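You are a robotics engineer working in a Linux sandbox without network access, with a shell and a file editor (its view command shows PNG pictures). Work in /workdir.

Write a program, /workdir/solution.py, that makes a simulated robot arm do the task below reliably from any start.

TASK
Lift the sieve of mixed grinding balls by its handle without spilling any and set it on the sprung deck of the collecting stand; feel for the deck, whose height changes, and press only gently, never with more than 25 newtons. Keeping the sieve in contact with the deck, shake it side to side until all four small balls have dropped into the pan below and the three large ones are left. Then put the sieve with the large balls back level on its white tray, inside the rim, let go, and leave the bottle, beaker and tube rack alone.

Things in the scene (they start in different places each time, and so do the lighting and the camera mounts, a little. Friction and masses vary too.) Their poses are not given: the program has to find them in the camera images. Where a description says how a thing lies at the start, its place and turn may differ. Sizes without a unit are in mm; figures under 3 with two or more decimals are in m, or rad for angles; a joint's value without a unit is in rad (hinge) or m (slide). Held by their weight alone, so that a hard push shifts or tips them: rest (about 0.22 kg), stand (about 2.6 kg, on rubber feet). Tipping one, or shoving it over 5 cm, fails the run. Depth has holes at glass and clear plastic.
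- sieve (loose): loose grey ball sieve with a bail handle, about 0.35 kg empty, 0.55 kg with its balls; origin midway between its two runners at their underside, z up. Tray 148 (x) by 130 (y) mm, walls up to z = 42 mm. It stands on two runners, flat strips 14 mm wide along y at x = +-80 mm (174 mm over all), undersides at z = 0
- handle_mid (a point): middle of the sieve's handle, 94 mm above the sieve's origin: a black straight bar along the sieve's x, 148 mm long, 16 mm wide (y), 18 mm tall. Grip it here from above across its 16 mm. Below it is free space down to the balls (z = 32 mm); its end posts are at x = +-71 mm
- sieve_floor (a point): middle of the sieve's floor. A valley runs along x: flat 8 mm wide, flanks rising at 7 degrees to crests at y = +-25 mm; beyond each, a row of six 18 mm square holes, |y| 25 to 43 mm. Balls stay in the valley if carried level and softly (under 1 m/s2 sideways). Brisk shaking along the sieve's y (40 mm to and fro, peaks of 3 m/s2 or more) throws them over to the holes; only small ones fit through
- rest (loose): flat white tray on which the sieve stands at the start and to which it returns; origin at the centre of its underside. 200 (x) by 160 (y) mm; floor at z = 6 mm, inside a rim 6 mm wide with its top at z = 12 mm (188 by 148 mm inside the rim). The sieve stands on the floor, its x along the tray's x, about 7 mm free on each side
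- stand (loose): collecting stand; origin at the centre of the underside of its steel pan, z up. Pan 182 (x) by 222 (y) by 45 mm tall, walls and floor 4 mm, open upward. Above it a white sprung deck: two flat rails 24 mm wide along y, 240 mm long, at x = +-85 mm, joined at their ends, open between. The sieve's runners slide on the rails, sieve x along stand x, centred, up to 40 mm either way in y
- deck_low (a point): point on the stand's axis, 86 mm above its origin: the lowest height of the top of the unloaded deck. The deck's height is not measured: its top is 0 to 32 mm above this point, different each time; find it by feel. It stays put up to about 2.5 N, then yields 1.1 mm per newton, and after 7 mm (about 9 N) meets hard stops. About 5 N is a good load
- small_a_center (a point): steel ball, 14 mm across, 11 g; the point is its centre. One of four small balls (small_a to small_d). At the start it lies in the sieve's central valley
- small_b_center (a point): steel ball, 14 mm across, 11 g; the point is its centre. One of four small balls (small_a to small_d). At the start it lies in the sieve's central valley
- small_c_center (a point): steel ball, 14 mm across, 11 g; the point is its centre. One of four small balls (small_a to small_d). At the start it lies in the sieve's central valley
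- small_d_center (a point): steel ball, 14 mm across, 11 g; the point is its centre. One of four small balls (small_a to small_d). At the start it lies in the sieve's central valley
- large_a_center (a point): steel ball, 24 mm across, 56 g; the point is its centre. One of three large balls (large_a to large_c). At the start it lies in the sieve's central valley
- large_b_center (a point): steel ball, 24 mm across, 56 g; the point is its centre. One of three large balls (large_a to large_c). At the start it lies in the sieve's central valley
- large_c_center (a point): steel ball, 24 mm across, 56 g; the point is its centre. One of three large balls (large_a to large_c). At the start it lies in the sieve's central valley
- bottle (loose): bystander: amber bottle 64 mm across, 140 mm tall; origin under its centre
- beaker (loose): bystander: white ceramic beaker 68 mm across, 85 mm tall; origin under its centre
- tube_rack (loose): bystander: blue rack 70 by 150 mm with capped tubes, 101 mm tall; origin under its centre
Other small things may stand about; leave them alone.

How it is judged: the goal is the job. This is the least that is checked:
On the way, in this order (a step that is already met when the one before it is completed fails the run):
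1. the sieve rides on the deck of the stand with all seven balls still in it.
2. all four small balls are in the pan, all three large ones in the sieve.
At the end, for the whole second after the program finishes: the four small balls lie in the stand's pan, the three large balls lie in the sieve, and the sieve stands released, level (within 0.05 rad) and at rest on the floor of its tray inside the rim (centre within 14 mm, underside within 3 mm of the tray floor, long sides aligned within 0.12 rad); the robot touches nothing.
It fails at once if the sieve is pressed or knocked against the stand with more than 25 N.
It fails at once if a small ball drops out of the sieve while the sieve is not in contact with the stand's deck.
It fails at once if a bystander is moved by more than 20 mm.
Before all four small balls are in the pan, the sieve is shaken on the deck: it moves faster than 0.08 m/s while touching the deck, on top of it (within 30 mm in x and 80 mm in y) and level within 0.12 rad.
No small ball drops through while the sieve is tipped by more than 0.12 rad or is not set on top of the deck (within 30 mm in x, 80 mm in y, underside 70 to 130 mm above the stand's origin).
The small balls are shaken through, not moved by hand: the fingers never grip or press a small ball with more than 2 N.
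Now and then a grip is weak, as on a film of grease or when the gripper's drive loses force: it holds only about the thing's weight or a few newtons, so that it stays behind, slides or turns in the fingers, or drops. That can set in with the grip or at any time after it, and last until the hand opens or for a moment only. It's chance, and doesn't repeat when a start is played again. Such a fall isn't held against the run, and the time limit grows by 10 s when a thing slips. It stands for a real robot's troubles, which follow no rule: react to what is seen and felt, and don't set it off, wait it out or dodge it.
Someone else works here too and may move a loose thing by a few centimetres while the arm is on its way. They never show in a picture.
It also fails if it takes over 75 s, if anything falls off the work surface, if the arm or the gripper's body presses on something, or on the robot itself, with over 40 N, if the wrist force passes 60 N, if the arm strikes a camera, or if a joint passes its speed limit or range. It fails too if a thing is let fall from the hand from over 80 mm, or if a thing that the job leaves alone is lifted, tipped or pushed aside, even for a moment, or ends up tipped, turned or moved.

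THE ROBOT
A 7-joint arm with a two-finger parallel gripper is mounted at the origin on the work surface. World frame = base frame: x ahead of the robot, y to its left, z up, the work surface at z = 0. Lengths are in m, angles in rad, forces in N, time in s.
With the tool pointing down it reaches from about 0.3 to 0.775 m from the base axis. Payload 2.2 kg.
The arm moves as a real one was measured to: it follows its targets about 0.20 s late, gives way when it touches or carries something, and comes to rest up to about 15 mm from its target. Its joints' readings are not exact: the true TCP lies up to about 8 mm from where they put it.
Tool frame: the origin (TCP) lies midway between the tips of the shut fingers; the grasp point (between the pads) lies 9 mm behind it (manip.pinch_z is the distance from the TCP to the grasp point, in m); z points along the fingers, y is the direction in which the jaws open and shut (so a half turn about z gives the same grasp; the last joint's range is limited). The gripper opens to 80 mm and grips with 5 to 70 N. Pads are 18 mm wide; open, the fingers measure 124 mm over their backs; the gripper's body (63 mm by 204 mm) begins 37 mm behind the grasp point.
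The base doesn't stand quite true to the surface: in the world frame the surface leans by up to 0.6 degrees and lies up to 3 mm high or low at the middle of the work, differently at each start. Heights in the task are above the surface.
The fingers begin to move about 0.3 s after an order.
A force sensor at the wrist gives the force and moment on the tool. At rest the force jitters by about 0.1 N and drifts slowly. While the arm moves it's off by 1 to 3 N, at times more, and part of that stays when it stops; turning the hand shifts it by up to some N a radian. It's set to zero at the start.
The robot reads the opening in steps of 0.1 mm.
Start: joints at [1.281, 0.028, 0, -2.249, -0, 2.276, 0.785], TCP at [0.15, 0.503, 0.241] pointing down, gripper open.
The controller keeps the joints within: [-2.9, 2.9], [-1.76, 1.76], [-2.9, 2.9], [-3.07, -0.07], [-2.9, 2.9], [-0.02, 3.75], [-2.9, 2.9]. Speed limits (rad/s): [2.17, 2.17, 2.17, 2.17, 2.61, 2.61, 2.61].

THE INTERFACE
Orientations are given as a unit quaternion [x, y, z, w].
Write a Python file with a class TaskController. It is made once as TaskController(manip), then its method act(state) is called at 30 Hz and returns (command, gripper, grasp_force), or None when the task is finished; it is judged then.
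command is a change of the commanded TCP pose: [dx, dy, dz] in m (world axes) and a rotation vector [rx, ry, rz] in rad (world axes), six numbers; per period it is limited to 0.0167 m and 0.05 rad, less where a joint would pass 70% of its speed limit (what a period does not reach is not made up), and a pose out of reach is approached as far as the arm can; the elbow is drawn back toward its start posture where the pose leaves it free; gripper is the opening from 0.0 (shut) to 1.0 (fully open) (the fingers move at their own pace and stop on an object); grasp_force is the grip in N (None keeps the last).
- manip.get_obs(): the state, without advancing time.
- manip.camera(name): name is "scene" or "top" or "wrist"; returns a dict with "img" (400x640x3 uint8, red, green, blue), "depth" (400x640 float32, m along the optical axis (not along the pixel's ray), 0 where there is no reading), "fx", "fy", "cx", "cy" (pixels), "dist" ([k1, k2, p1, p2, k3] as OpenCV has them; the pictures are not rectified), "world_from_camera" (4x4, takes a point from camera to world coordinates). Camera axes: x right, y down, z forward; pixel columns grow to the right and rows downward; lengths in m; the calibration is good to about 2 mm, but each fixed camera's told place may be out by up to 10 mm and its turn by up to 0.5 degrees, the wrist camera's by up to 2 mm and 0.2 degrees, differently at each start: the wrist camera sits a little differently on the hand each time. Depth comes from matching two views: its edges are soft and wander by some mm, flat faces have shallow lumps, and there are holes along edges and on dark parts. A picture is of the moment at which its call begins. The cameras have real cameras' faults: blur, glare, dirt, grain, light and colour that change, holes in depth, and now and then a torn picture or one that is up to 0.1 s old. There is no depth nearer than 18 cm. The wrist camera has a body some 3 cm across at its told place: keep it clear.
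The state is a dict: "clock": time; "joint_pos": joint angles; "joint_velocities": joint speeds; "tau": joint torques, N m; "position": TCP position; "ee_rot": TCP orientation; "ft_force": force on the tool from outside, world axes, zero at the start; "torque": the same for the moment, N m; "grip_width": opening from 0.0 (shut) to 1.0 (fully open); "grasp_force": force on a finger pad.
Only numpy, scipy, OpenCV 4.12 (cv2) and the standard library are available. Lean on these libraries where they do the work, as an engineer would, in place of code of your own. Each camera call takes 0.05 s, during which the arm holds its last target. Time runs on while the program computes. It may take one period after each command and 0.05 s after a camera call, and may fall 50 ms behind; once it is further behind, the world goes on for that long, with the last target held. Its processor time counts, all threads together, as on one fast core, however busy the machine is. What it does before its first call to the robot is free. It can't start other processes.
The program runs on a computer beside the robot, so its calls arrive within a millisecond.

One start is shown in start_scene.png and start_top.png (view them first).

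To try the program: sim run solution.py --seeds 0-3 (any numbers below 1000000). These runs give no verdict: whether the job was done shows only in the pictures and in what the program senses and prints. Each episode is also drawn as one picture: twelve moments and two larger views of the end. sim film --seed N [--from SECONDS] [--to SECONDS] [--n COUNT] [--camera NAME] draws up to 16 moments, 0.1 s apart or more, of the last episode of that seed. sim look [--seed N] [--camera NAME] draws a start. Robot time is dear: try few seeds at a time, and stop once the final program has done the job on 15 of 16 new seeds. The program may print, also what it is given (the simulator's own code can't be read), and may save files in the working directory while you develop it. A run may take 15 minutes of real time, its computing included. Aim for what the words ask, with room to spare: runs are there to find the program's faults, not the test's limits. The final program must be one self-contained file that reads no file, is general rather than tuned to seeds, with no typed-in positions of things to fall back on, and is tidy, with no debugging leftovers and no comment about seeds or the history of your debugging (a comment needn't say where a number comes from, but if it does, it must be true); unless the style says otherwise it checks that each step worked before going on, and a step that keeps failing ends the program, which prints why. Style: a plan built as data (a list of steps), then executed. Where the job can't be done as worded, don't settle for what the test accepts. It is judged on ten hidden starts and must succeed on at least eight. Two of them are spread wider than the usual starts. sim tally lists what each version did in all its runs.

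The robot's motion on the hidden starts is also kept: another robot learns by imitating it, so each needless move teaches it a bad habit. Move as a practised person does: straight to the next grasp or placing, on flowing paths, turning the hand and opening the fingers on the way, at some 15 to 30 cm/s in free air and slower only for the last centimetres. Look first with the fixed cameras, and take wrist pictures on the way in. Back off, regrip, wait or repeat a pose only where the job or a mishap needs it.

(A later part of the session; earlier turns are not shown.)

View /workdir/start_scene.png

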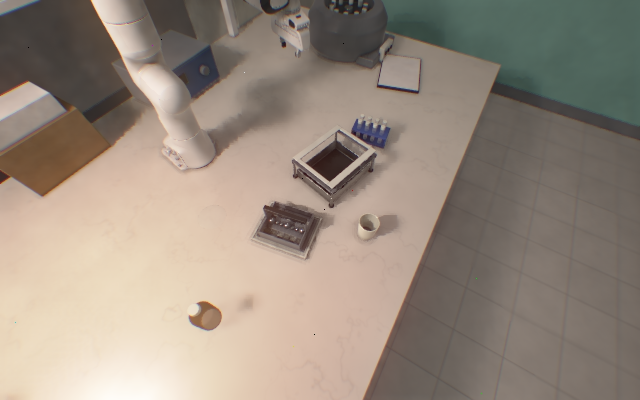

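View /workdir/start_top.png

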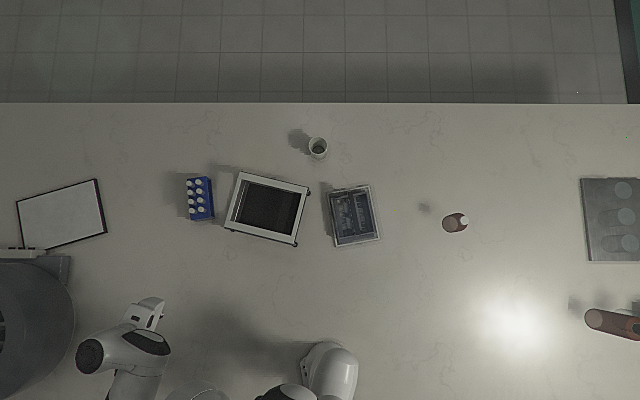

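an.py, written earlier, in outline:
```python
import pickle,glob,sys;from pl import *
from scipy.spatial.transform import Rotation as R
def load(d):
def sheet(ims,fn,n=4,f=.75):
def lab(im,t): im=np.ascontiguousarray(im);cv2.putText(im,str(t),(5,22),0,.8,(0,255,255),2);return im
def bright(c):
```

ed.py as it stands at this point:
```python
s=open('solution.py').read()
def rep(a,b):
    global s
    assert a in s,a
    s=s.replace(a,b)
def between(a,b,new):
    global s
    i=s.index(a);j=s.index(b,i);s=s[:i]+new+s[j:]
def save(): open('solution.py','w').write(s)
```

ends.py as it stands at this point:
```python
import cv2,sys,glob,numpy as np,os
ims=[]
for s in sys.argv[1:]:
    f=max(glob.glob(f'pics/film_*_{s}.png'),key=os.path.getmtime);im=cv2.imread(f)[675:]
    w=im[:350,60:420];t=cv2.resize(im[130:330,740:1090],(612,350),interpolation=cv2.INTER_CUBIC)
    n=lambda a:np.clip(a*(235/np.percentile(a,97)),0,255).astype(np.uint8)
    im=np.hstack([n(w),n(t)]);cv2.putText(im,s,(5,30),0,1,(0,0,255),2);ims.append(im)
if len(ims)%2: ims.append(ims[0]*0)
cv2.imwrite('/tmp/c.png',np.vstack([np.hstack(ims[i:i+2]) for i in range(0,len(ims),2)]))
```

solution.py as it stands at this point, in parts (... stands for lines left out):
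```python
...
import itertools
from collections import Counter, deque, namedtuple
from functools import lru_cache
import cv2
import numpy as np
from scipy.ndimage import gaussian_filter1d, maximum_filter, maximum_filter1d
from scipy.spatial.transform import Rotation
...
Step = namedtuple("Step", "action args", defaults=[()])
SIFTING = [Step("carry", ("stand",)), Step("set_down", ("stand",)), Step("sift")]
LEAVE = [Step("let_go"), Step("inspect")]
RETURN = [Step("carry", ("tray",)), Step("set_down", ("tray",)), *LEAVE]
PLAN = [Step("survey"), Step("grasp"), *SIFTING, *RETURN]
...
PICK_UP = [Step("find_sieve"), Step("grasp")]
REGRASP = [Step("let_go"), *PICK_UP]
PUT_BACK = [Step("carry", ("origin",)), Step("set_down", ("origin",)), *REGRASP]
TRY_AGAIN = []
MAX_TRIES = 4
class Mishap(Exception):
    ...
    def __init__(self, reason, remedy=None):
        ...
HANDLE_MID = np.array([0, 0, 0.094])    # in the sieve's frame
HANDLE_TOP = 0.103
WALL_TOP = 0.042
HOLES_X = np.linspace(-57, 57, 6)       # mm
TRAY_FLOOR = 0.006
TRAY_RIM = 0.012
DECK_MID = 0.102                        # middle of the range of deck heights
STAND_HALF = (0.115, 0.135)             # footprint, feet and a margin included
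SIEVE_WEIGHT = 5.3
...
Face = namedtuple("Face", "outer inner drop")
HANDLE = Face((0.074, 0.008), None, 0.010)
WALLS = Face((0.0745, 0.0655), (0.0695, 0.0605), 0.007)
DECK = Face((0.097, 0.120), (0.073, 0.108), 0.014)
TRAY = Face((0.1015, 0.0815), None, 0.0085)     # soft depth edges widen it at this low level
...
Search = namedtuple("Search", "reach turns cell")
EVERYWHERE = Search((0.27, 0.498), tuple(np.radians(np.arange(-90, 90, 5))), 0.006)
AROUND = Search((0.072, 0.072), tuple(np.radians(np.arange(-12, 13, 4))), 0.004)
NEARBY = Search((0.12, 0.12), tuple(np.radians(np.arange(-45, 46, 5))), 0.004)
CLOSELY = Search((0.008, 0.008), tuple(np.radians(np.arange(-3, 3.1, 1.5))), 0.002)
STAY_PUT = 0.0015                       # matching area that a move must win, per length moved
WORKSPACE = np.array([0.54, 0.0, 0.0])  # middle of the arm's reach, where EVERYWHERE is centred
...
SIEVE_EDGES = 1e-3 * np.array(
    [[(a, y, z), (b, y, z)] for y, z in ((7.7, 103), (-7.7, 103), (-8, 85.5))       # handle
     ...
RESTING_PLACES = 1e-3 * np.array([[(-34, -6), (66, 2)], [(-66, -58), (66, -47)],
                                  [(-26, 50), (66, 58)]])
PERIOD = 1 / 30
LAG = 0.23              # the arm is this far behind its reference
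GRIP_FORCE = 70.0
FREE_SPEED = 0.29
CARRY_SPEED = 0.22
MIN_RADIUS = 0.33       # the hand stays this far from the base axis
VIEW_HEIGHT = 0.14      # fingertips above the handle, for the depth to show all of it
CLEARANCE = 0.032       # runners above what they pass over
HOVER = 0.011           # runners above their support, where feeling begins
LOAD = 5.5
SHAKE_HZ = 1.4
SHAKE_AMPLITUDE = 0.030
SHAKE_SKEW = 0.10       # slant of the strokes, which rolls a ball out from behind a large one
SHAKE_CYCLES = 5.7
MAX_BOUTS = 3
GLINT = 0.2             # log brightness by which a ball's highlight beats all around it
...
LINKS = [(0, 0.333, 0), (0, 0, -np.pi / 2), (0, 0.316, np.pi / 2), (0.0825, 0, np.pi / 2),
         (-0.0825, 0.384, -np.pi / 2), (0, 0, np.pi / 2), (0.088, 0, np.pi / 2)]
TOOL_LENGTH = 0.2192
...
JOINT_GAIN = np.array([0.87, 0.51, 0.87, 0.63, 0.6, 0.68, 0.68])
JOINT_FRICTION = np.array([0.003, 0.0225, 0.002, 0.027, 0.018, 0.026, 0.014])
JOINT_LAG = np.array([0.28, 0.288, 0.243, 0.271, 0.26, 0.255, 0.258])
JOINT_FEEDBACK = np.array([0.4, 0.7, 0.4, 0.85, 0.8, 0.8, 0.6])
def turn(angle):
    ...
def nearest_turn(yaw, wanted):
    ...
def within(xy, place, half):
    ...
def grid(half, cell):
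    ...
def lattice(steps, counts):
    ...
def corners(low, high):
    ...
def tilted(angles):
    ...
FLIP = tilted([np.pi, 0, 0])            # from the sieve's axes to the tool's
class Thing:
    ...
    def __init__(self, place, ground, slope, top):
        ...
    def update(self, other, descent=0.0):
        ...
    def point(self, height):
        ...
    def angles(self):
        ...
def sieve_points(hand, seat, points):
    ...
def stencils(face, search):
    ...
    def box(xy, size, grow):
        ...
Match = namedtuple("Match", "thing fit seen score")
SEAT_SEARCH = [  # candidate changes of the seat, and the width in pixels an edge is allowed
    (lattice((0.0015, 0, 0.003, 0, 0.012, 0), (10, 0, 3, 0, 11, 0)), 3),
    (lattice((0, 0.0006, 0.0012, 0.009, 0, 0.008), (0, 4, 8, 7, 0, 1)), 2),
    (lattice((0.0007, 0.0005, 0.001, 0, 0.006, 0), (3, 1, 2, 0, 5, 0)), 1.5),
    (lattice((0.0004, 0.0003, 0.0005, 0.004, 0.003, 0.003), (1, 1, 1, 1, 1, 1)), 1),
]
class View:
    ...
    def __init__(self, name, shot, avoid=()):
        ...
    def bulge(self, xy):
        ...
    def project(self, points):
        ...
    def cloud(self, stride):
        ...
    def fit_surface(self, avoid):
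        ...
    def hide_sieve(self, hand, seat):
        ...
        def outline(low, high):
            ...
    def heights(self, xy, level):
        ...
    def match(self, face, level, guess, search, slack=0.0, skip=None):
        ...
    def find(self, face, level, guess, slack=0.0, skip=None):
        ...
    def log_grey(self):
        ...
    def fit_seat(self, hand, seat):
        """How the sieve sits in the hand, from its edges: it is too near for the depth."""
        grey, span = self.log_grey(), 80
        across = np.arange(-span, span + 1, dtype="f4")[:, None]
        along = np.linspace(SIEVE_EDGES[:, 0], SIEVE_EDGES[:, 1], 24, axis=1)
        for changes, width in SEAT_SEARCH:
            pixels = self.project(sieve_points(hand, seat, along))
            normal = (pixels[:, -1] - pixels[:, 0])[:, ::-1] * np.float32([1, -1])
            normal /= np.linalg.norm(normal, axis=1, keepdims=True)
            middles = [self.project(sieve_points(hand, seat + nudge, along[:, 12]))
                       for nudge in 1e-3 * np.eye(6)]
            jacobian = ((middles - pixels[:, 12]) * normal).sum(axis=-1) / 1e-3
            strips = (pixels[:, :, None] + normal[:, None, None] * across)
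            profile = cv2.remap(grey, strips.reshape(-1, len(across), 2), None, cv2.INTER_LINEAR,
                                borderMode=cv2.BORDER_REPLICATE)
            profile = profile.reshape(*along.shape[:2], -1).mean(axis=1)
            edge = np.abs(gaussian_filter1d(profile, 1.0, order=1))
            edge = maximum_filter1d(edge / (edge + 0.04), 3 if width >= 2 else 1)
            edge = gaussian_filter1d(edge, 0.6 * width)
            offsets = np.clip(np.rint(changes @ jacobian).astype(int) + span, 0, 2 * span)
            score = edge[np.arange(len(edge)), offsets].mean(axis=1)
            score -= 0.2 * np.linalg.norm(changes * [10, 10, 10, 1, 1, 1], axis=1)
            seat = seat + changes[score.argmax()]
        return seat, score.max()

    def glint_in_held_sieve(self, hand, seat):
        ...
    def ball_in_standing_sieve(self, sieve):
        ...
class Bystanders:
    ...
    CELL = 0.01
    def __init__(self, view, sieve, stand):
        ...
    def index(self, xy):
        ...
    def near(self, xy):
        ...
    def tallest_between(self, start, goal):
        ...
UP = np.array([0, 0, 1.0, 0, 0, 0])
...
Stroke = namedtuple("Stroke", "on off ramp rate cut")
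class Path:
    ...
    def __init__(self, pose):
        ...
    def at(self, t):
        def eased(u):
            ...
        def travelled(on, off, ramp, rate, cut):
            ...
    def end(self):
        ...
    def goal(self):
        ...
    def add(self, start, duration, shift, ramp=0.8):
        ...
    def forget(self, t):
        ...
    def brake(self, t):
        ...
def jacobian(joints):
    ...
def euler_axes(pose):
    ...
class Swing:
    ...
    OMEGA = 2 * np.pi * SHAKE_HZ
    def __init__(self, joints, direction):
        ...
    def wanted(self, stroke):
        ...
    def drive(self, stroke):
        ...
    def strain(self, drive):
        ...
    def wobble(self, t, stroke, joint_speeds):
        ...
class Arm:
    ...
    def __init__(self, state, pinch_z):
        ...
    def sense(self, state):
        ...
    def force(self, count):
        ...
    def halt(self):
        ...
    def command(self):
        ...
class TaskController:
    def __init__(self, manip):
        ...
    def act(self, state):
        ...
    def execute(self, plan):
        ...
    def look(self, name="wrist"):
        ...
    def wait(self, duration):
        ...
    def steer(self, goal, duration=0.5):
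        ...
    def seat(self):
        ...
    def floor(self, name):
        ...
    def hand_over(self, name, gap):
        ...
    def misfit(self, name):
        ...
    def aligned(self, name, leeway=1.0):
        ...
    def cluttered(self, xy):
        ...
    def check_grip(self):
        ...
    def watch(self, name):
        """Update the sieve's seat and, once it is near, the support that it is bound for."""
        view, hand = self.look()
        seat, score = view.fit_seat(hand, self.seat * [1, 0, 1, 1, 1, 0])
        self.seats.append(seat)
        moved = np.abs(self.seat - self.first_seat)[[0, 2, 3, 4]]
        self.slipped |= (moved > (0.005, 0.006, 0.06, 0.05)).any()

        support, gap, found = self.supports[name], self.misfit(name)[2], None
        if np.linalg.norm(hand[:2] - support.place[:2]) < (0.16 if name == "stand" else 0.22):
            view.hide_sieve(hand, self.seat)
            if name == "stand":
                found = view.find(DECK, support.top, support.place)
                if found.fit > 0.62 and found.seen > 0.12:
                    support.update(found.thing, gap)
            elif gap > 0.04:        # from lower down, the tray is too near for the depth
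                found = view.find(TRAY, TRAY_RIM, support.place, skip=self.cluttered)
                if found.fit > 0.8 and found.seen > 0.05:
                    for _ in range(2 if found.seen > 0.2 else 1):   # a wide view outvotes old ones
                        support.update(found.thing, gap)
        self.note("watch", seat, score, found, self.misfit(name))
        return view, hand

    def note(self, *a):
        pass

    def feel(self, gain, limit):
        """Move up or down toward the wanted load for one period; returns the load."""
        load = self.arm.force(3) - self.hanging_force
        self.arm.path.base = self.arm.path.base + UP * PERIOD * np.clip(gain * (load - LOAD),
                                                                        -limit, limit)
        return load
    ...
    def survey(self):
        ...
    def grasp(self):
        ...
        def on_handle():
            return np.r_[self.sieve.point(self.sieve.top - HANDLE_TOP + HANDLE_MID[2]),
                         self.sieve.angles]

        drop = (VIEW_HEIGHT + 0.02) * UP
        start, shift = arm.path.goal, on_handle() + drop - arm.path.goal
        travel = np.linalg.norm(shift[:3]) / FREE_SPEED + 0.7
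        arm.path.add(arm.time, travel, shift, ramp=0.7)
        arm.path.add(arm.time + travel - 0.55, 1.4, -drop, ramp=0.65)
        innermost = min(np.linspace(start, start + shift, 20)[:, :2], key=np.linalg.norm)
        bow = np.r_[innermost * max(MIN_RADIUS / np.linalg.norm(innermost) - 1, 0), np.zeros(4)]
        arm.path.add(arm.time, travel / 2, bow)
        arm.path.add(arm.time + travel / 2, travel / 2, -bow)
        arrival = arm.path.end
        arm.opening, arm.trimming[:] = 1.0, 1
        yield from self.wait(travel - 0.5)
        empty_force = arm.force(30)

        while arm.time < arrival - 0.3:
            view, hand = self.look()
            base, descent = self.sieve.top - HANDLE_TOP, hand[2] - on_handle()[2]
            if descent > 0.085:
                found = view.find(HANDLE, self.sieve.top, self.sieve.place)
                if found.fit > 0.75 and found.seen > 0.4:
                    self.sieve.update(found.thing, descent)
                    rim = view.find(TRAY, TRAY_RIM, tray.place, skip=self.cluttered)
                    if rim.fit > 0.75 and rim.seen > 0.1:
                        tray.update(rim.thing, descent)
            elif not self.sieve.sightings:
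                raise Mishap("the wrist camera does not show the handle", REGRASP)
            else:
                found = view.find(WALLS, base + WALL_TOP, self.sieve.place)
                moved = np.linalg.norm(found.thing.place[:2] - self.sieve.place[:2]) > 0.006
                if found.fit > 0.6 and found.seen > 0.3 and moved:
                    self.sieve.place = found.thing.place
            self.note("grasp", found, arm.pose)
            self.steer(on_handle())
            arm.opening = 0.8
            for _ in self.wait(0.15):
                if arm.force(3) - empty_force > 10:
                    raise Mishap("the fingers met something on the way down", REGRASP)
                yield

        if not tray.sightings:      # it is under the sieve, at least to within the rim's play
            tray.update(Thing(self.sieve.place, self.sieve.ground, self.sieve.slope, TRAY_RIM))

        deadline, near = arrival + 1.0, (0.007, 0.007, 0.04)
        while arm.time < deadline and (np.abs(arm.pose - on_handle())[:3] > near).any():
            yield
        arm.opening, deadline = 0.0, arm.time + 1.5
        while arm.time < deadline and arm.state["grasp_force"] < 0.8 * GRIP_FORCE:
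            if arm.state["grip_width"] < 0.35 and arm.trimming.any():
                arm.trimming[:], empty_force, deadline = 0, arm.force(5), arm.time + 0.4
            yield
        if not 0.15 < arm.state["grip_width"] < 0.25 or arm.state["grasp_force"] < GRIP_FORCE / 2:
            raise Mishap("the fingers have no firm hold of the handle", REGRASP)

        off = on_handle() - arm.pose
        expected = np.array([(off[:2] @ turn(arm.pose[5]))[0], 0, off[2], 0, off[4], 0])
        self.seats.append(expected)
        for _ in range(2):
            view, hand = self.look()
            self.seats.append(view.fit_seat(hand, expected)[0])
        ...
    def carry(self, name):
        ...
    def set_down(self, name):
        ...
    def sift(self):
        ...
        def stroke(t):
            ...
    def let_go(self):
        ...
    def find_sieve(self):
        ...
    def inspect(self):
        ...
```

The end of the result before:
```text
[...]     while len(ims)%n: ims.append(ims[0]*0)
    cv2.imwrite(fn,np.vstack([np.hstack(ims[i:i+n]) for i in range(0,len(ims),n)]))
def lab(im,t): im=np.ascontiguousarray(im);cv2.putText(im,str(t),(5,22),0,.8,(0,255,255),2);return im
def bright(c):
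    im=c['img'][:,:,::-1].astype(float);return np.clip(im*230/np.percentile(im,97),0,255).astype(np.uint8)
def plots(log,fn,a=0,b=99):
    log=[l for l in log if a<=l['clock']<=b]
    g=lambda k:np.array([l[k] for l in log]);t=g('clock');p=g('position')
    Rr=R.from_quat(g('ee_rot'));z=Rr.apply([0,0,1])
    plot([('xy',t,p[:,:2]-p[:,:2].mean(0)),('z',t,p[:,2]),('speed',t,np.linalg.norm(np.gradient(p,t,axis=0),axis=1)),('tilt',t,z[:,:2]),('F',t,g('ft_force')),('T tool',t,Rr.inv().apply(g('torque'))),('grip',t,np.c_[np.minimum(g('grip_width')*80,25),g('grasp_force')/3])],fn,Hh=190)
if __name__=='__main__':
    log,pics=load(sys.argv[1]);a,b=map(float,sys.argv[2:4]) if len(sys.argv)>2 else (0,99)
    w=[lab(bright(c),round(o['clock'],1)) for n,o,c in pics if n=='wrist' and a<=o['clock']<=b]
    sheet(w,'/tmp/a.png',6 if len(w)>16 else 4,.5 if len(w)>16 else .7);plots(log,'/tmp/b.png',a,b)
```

```bash
cd /workdir && export OPENBLAS_NUM_THREADS=1; python3 an.py 206451 14 22; python3 - <<'EOF'
from an import *
log,p=load('206451')
for l in log:
    if 19.6<l['clock']<20.8: print(round(l['clock'],2),round(l['grip_width'],3),round(l['grasp_force'],1),l['grip'],l['ft_force'].round(1))
EOF
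```

View /tmp/b.png

```text
19.61 0.645 0.0 0.0 [0.  1.3 0.5]
19.64 0.604 0.0 0.0 [-0.3  1.4  0.1]
19.68 0.564 0.0 0.0 [-0.6  1.3  0.2]
19.71 0.522 0.0 0.0 [-0.3  1.3  0.2]
19.74 0.482 0.0 0.0 [-0.5  1.4  0.1]
19.77 0.44 0.0 0.0 [-0.5  1.7 -0.1]
19.81 0.399 0.0 0.0 [-0.6  1.4 -0.2]
19.84 0.357 0.0 0.0 [-0.5  1.5  0.1]
19.88 0.315 0.0 0.0 [-0.4  1.4 -0. ]
19.91 0.275 0.0 0.0 [-0.4  1.5  0. ]
19.94 0.233 0.5 0.0 [-0.5  2.8  0.2]
19.98 0.194 52.1 0.0 [ 0.6 -0.2 -0.9]
20.01 0.193 70.0 0.0 [-0.6  1.2 -0.2]
20.14 0.193 70.0 0.0 [-0.7  1.3  0.1]
20.18 0.196 39.3 0.0 [-0.5  1.6 -0.2]
20.21 0.198 20.7 0.0 [-0.4  1.4  0.1]
20.24 0.198 17.7 0.0 [-0.4  1.6  0.1]
20.27 0.198 17.1 0.0 [-0.4  1.6  0. ]
20.31 0.198 16.9 0.0 [-0.6  1.6 -0.1]
20.39 0.198 16.9 1.0 [-0.5  1.5  0.1]
20.43 0.198 16.9 1.0 [-0.4  1.7  0. ]
20.46 0.198 16.9 1.0 [-0.4  1.8 -0.6]
20.49 0.198 16.9 1.0 [-1.1  1.4 -0.6]
20.52 0.198 16.9 1.0 [-1.5  1.2 -0.7]
20.56 0.198 16.9 1.0 [-1.3  1.3 -0.9]
20.59 0.198 16.9 1.0 [-1.   1.2 -1.2]
20.62 0.198 16.9 1.0 [-0.5  1.4 -1.2]
20.66 0.198 16.9 1.0 [-0.3  1.5 -1.2]
20.69 0.198 16.9 1.0 [-0.2  1.8 -1.4]
20.73 0.212 0.0 1.0 [-0.4  1.7 -0.2]
20.76 0.24 0.0 1.0 [-0.5  1.6  0.1]
20.79 0.275 0.0 1.0 [-0.   1.1 -0.4]
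```

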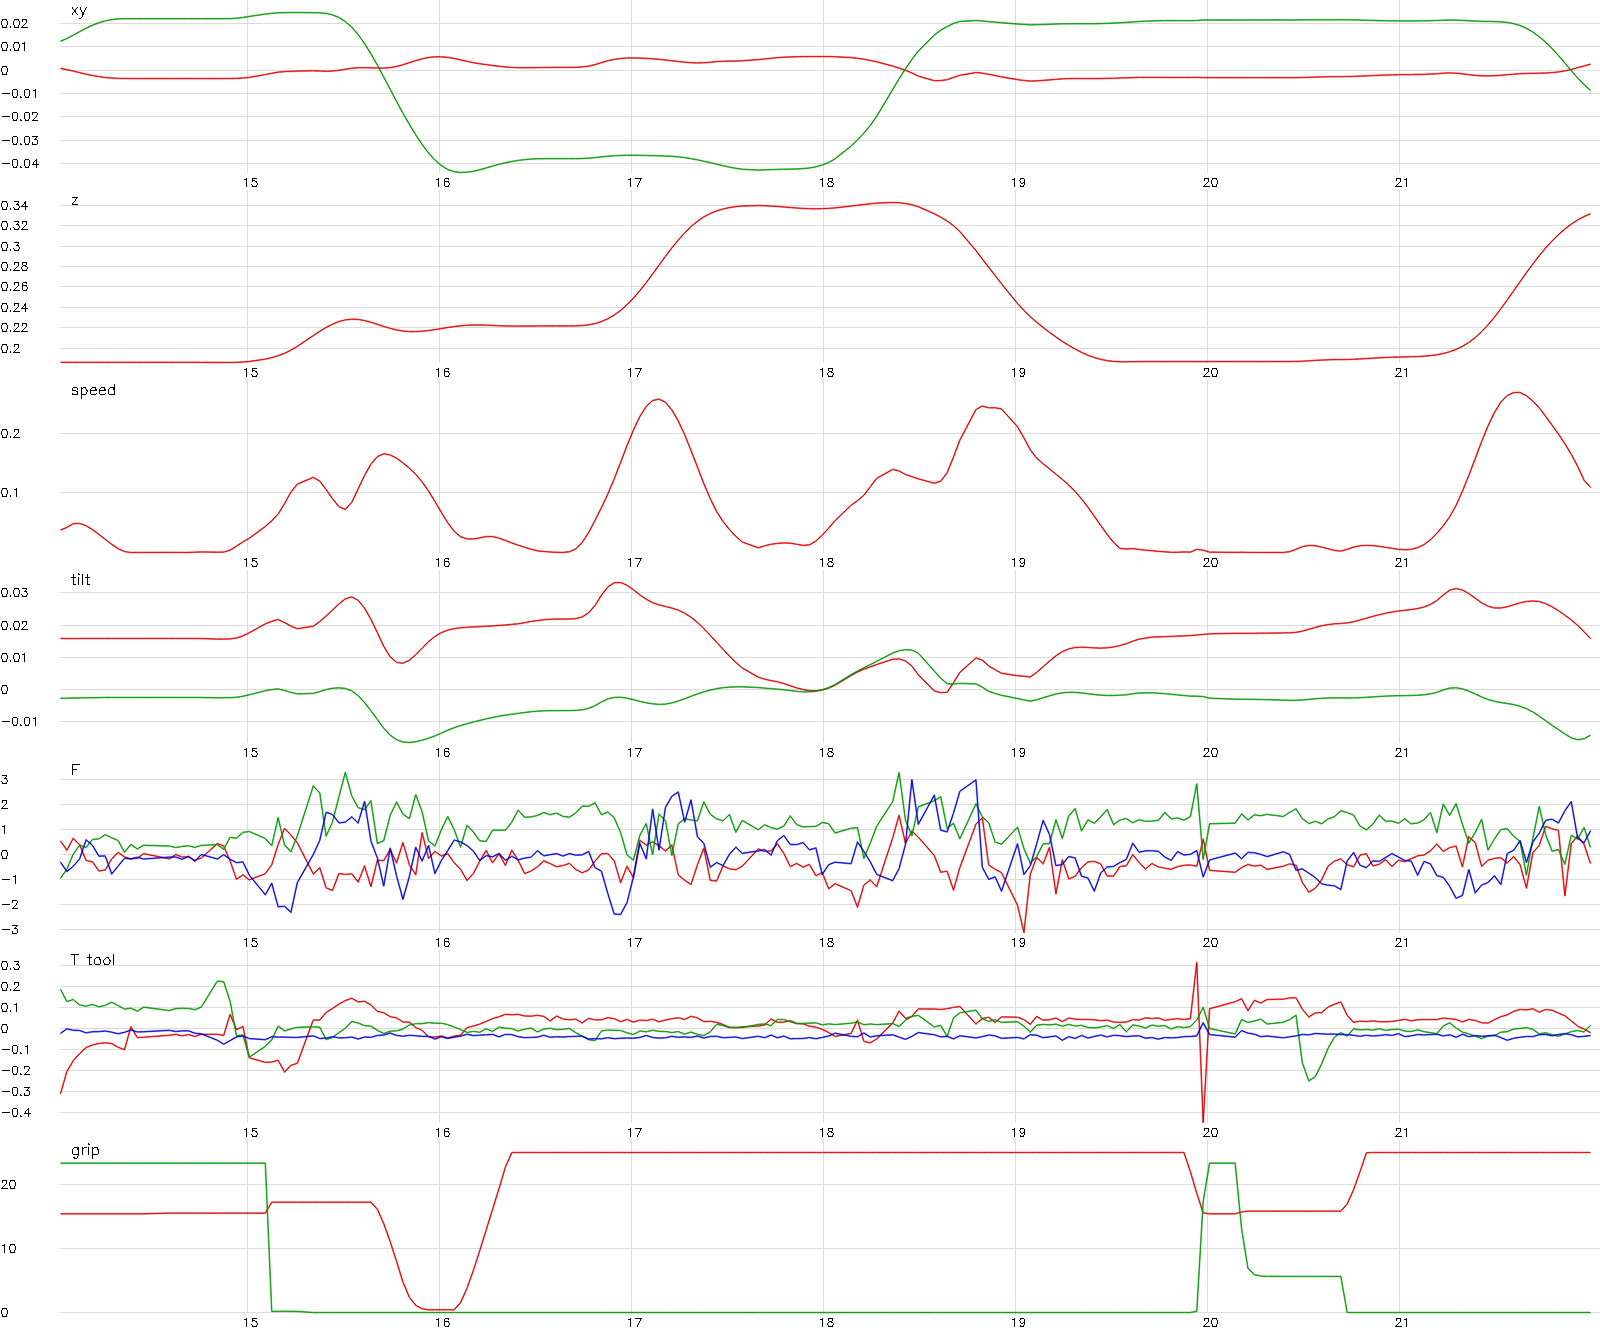

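```bash
cd /workdir && cp solution.py sol_notes.py && cat > e2.py <<'EOF'
import ed,re
from ed import rep,save
rep('''    def note(self, *a):
        pass

''','')
ed.s=re.sub(r'^ *self\.note\(.*\n','',ed.s,flags=re.M)
rep('        return seat, score.max()\n','        return seat\n')
rep('''        seat, score = view.fit_seat(hand, self.seat * [1, 0, 1, 1, 1, 0])
        self.seats.append(seat)
''','''        self.seats.append(view.fit_seat(hand, self.seat * [1, 0, 1, 1, 1, 0]))
''')
rep('view.fit_seat(hand, expected)[0])','view.fit_seat(hand, expected))')
rep('support, gap, found = self.supports[name], self.misfit(name)[2], None','support, gap = self.supports[name], self.misfit(name)[2]')
save()
EOF
python3 e2.py; grep -n "note\|seed" solution.py; awk 'length>100{print FILENAME": "FNR}' solution.py; python3 -m pyflakes solution.py 2>&1 | head; sim run solution.py --seeds 100-103 | grep -v drawn; python3 ends.py 100 101 102 103
```

View /tmp/c.png

```text
seed 100: ran (21.4 s, 0.05 s of it while the program computed)
  peaks (forces smoothed over 0.04 s; joint_speed as a share of its limit): {'wrist_N': 8.89, 'joint_speed': 0.29}
  printed:
    Done: the sieve is back in its tray and no small ball shows in it.
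seed 101: ran (24.06 s, 0.07 s of it while the program computed)
  peaks (forces smoothed over 0.04 s; joint_speed as a share of its limit): {'wrist_N': 8.17, 'joint_speed': 0.34}
  printed:
    Done: the sieve is back in its tray and no small ball shows in it.
seed 102: ran (22.48 s, 0.07 s of it while the program computed)
  peaks (forces smoothed over 0.04 s; joint_speed as a share of its limit): {'wrist_N': 8.53, 'joint_speed': 0.32}; upsets: ['stand was moved 26 mm at 6.3 s']
  printed:
    Done: the sieve is back in its tray and no small ball shows in it.
seed 103: ran (24.67 s)
  peaks (forces smoothed over 0.04 s; joint_speed as a share of its limit): {'wrist_N': 8.0, 'joint_speed': 0.37}; upsets: ['stand was moved 18 mm at 1.5 s']
  printed:
    Done: the sieve is back in its tray and no small ball shows in it.
4 run
```

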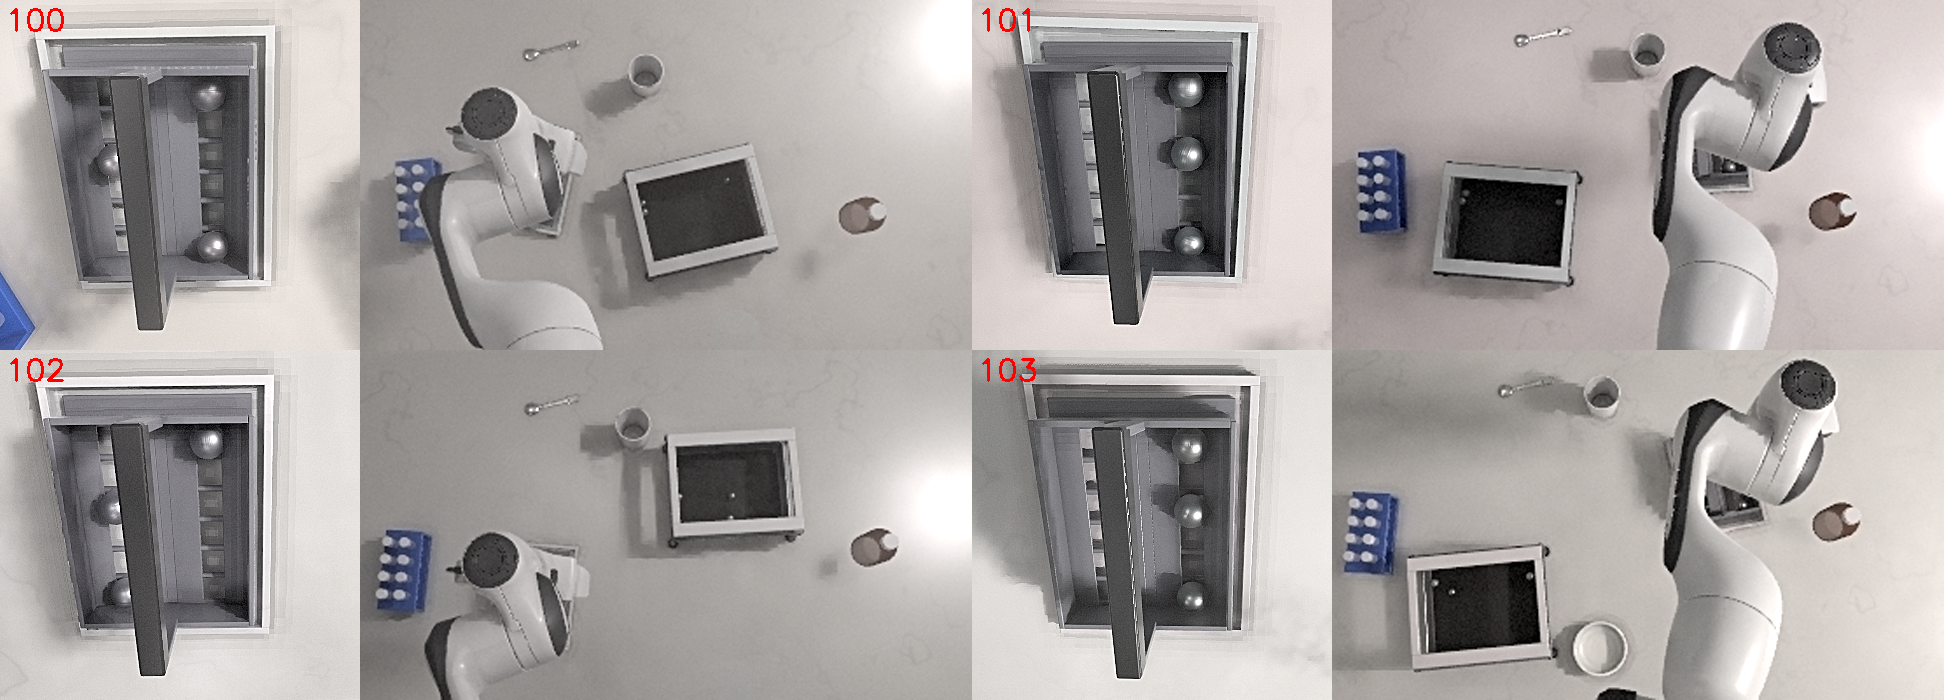

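```bash
cd /workdir && sim run solution.py --seeds 104-109 | grep -v drawn | sed 's/(forces smoothed.*limit)//'; python3 ends.py 104 105 106 107 108 109
```

View /tmp/c.png

```text
seed 104: ran (21.0 s)
  peaks : {'wrist_N': 8.31, 'joint_speed': 0.3}
  printed:
    Done: the sieve is back in its tray and no small ball shows in it.
seed 105: ran (21.98 s, 0.05 s of it while the program computed)
  peaks : {'wrist_N': 7.45, 'joint_speed': 0.25}; upsets: ['stand was moved 29 mm at 6.7 s']
  printed:
    Done: the sieve is back in its tray and no small ball shows in it.
seed 106: ran (23.12 s)
  peaks : {'wrist_N': 8.41, 'joint_speed': 0.38}
  printed:
    Done: the sieve is back in its tray and no small ball shows in it.
seed 107: ran (23.22 s, 0.06 s of it while the program computed)
  peaks : {'wrist_N': 8.33, 'joint_speed': 0.35}
  printed:
    Done: the sieve is back in its tray and no small ball shows in it.
seed 108: ran (22.65 s)
  peaks : {'wrist_N': 8.7, 'joint_speed': 0.36}; upsets: ['stand was moved 27 mm at 6.2 s']
  printed:
    Done: the sieve is back in its tray and no small ball shows in it.
seed 109: ran (23.52 s, 0.06 s of it while the program computed)
  peaks : {'wrist_N': 7.45, 'joint_speed': 0.34}
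  printed:
    Done: the sieve is back in its tray and no small ball shows in it.
6 run
```

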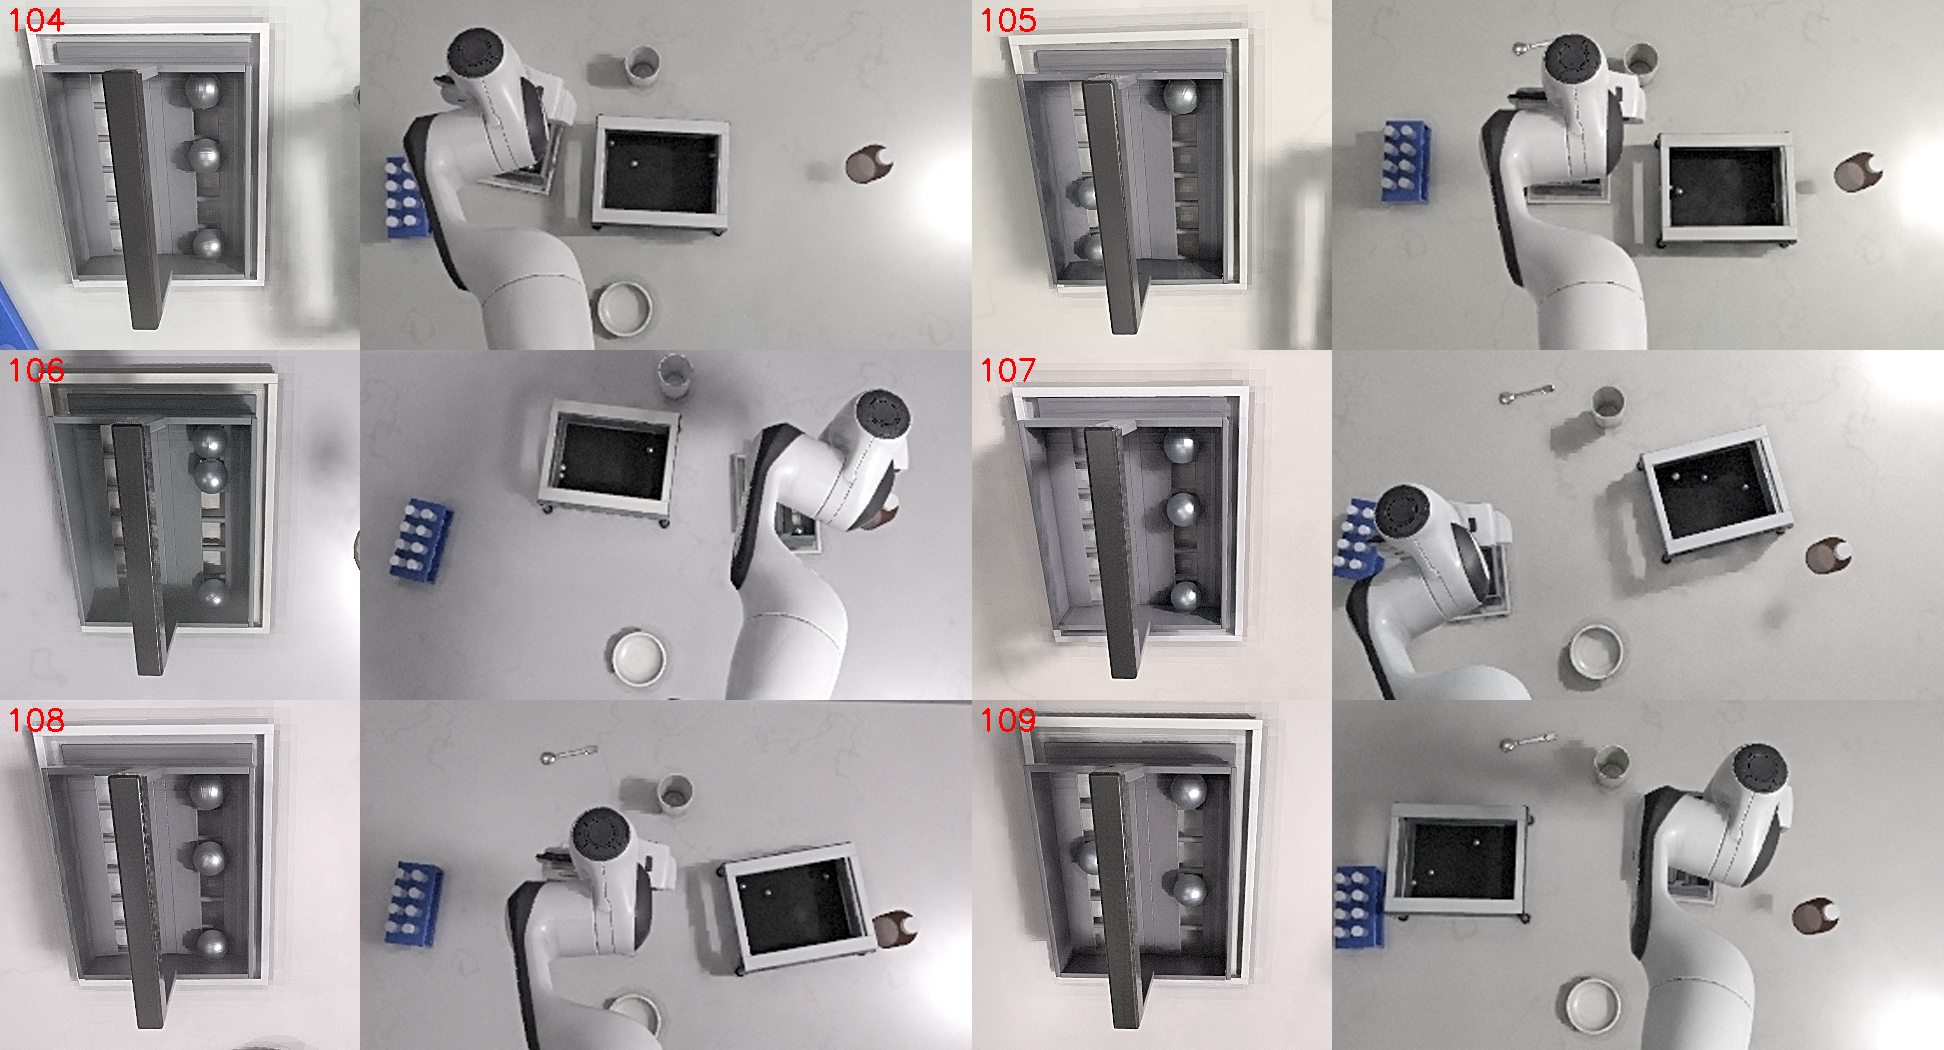

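```bash
cd /workdir && sim run solution.py --seeds 110-115 | grep -v drawn | sed 's/(forces smoothed.*limit)//'; python3 ends.py 110 111 112 113 114 115
```

View /tmp/c.png

```text
seed 110: ran (23.17 s, 0.05 s of it while the program computed)
  peaks : {'wrist_N': 7.18, 'joint_speed': 0.27}
  printed:
    Done: the sieve is back in its tray and no small ball shows in it.
seed 111: ran (21.54 s, 0.06 s of it while the program computed)
  peaks : {'wrist_N': 7.43, 'joint_speed': 0.28}
  printed:
    Done: the sieve is back in its tray and no small ball shows in it.
seed 112: ran (22.32 s, 0.13 s of it while the program computed)
  peaks : {'wrist_N': 7.94, 'joint_speed': 0.3}
  printed:
    Done: the sieve is back in its tray and no small ball shows in it.
seed 113: ran (21.76 s, 0.07 s of it while the program computed)
  peaks : {'wrist_N': 7.27, 'joint_speed': 0.26}
  printed:
    Done: the sieve is back in its tray and no small ball shows in it.
seed 114: ran (23.08 s, 0.05 s of it while the program computed)
  peaks : {'wrist_N': 7.49, 'joint_speed': 0.3}
  printed:
    Done: the sieve is back in its tray and no small ball shows in it.
seed 115: ran (22.93 s)
  peaks : {'wrist_N': 9.05, 'joint_speed': 0.32}
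  printed:
    Done: the sieve is back in its tray and no small ball shows in it.
6 run
```

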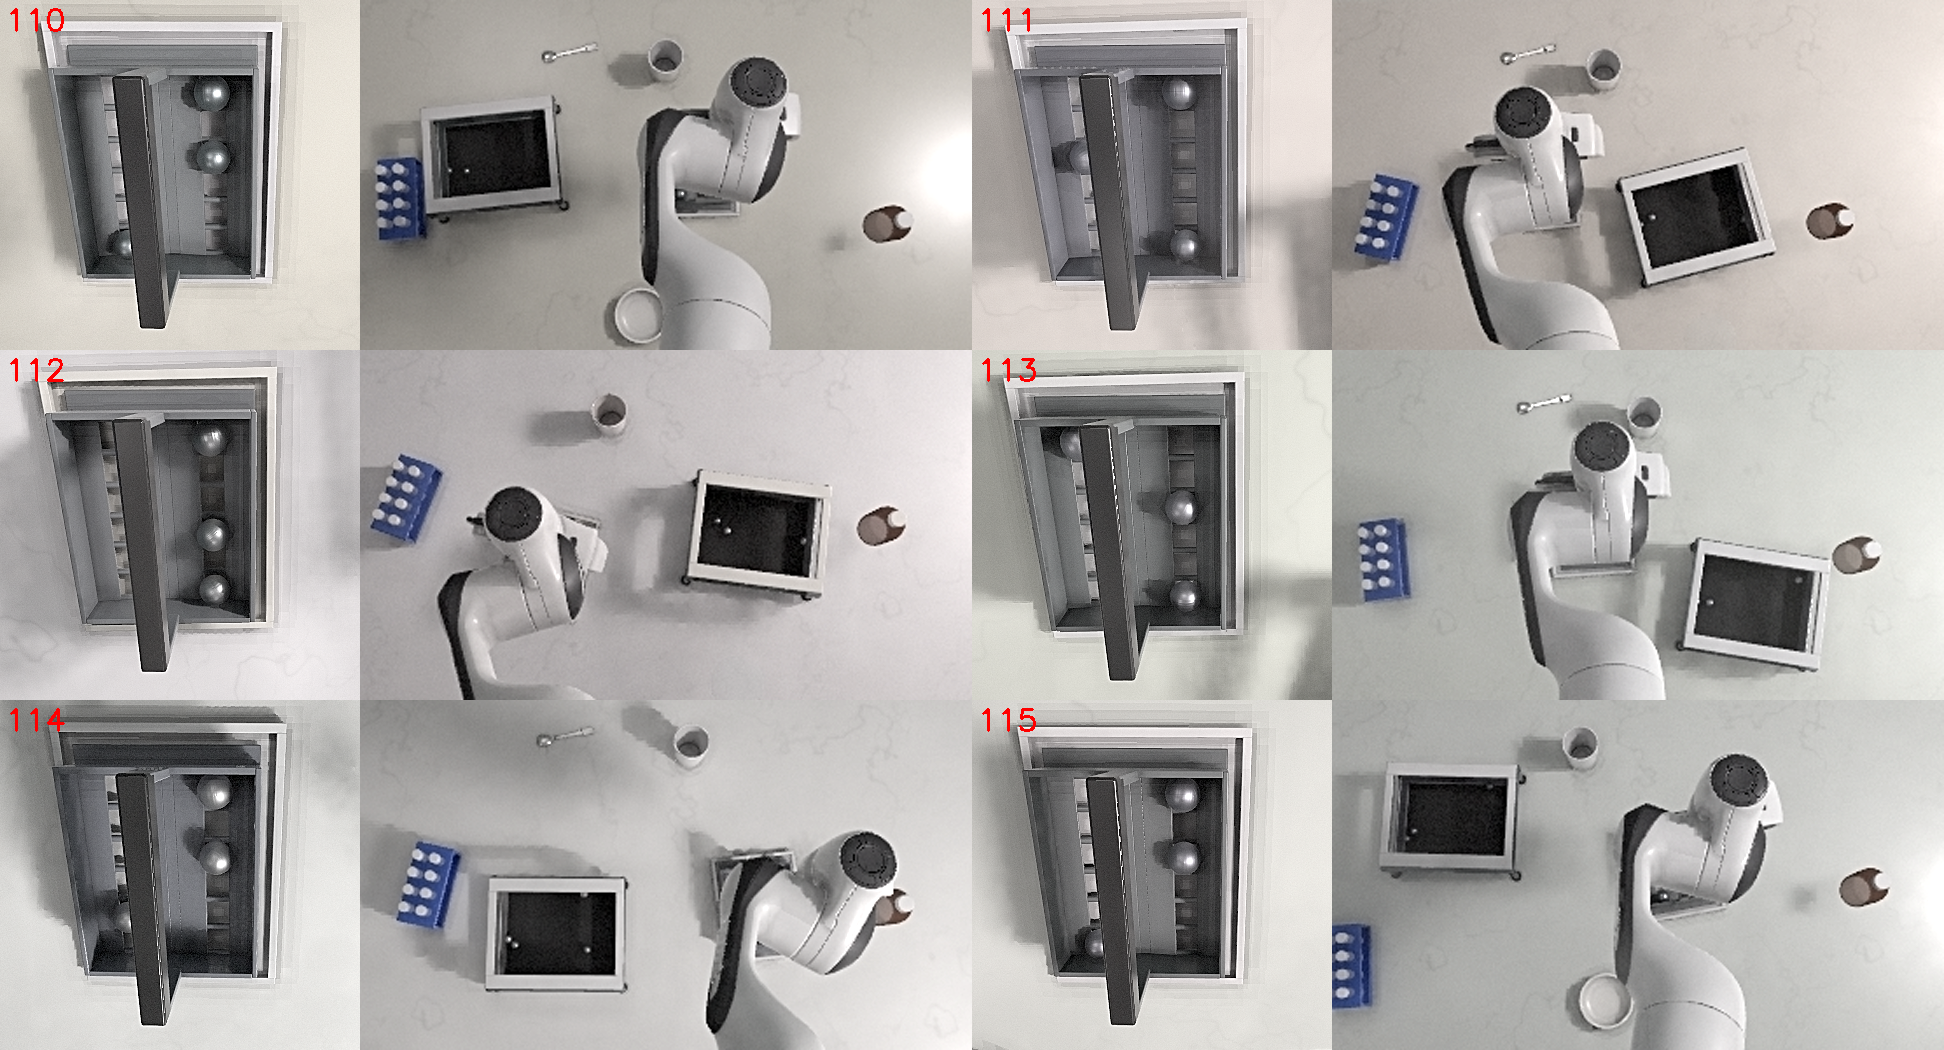

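```bash
cd /workdir && sim tally | tail -5; python3 - <<'EOF'
import cv2,glob,os,numpy as np
f=max(glob.glob('pics/film_*_114.png'),key=os.path.getmtime);im=cv2.imread(f)
c=im[675:][130:300,130:290];c=cv2.resize(c,None,fx=4,fy=4,interpolation=cv2.INTER_CUBIC);c=np.clip(c*(235/np.percentile(c,97)),0,255).astype(np.uint8)
top=im[:675];c=cv2.resize(c,(int(c.shape[1]*675/c.shape[0]),675));cv2.imwrite('/tmp/d.png',np.hstack([top,c]))
EOF
grep -n "open(\|import" solution.py; wc -l solution.py
```

View /tmp/d.png

```text
version 19, dev_19.py: 1 runs, on seeds 19; peak wrist force 7 N, highest fall 86 mm, largest shift of a thing to be left alone 0 mm
version 20, dev.py: 1 runs, on seeds 20; peak wrist force 7 N, highest fall 71 mm, largest shift of a thing to be left alone 0 mm
version 21, dev_21.py: 1 runs, on seeds 21; peak wrist force 8 N, highest fall 88 mm, largest shift of a thing to be left alone 0 mm
version 22, dev_22.py: 1 runs, on seeds 22; peak wrist force 8 N, highest fall 86 mm, largest shift of a thing to be left alone 0 mm
version 23, solution.py as it stands: 16 runs, on seeds 100-115; peak wrist force 9 N, highest fall 102 mm, largest shift of a thing to be left alone 0 mm
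10:import itertools
11:from collections import Counter, deque, namedtuple
12:from functools import lru_cache
14:import cv2
15:import numpy as np
16:from scipy.ndimage import gaussian_filter1d, maximum_filter, maximum_filter1d
17:from scipy.spatial.transform import Rotation
1004 solution.py
```

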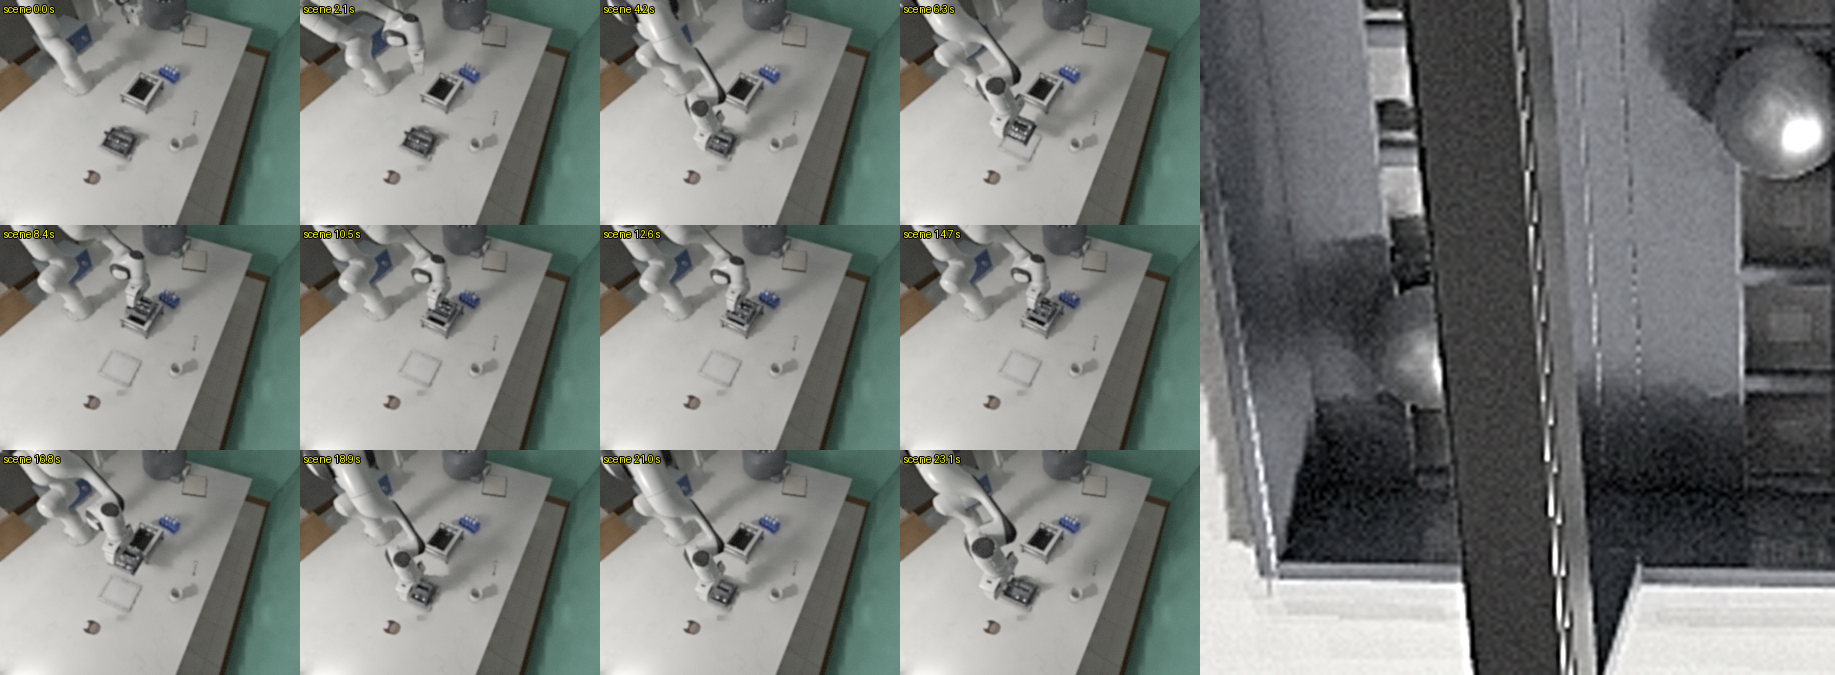

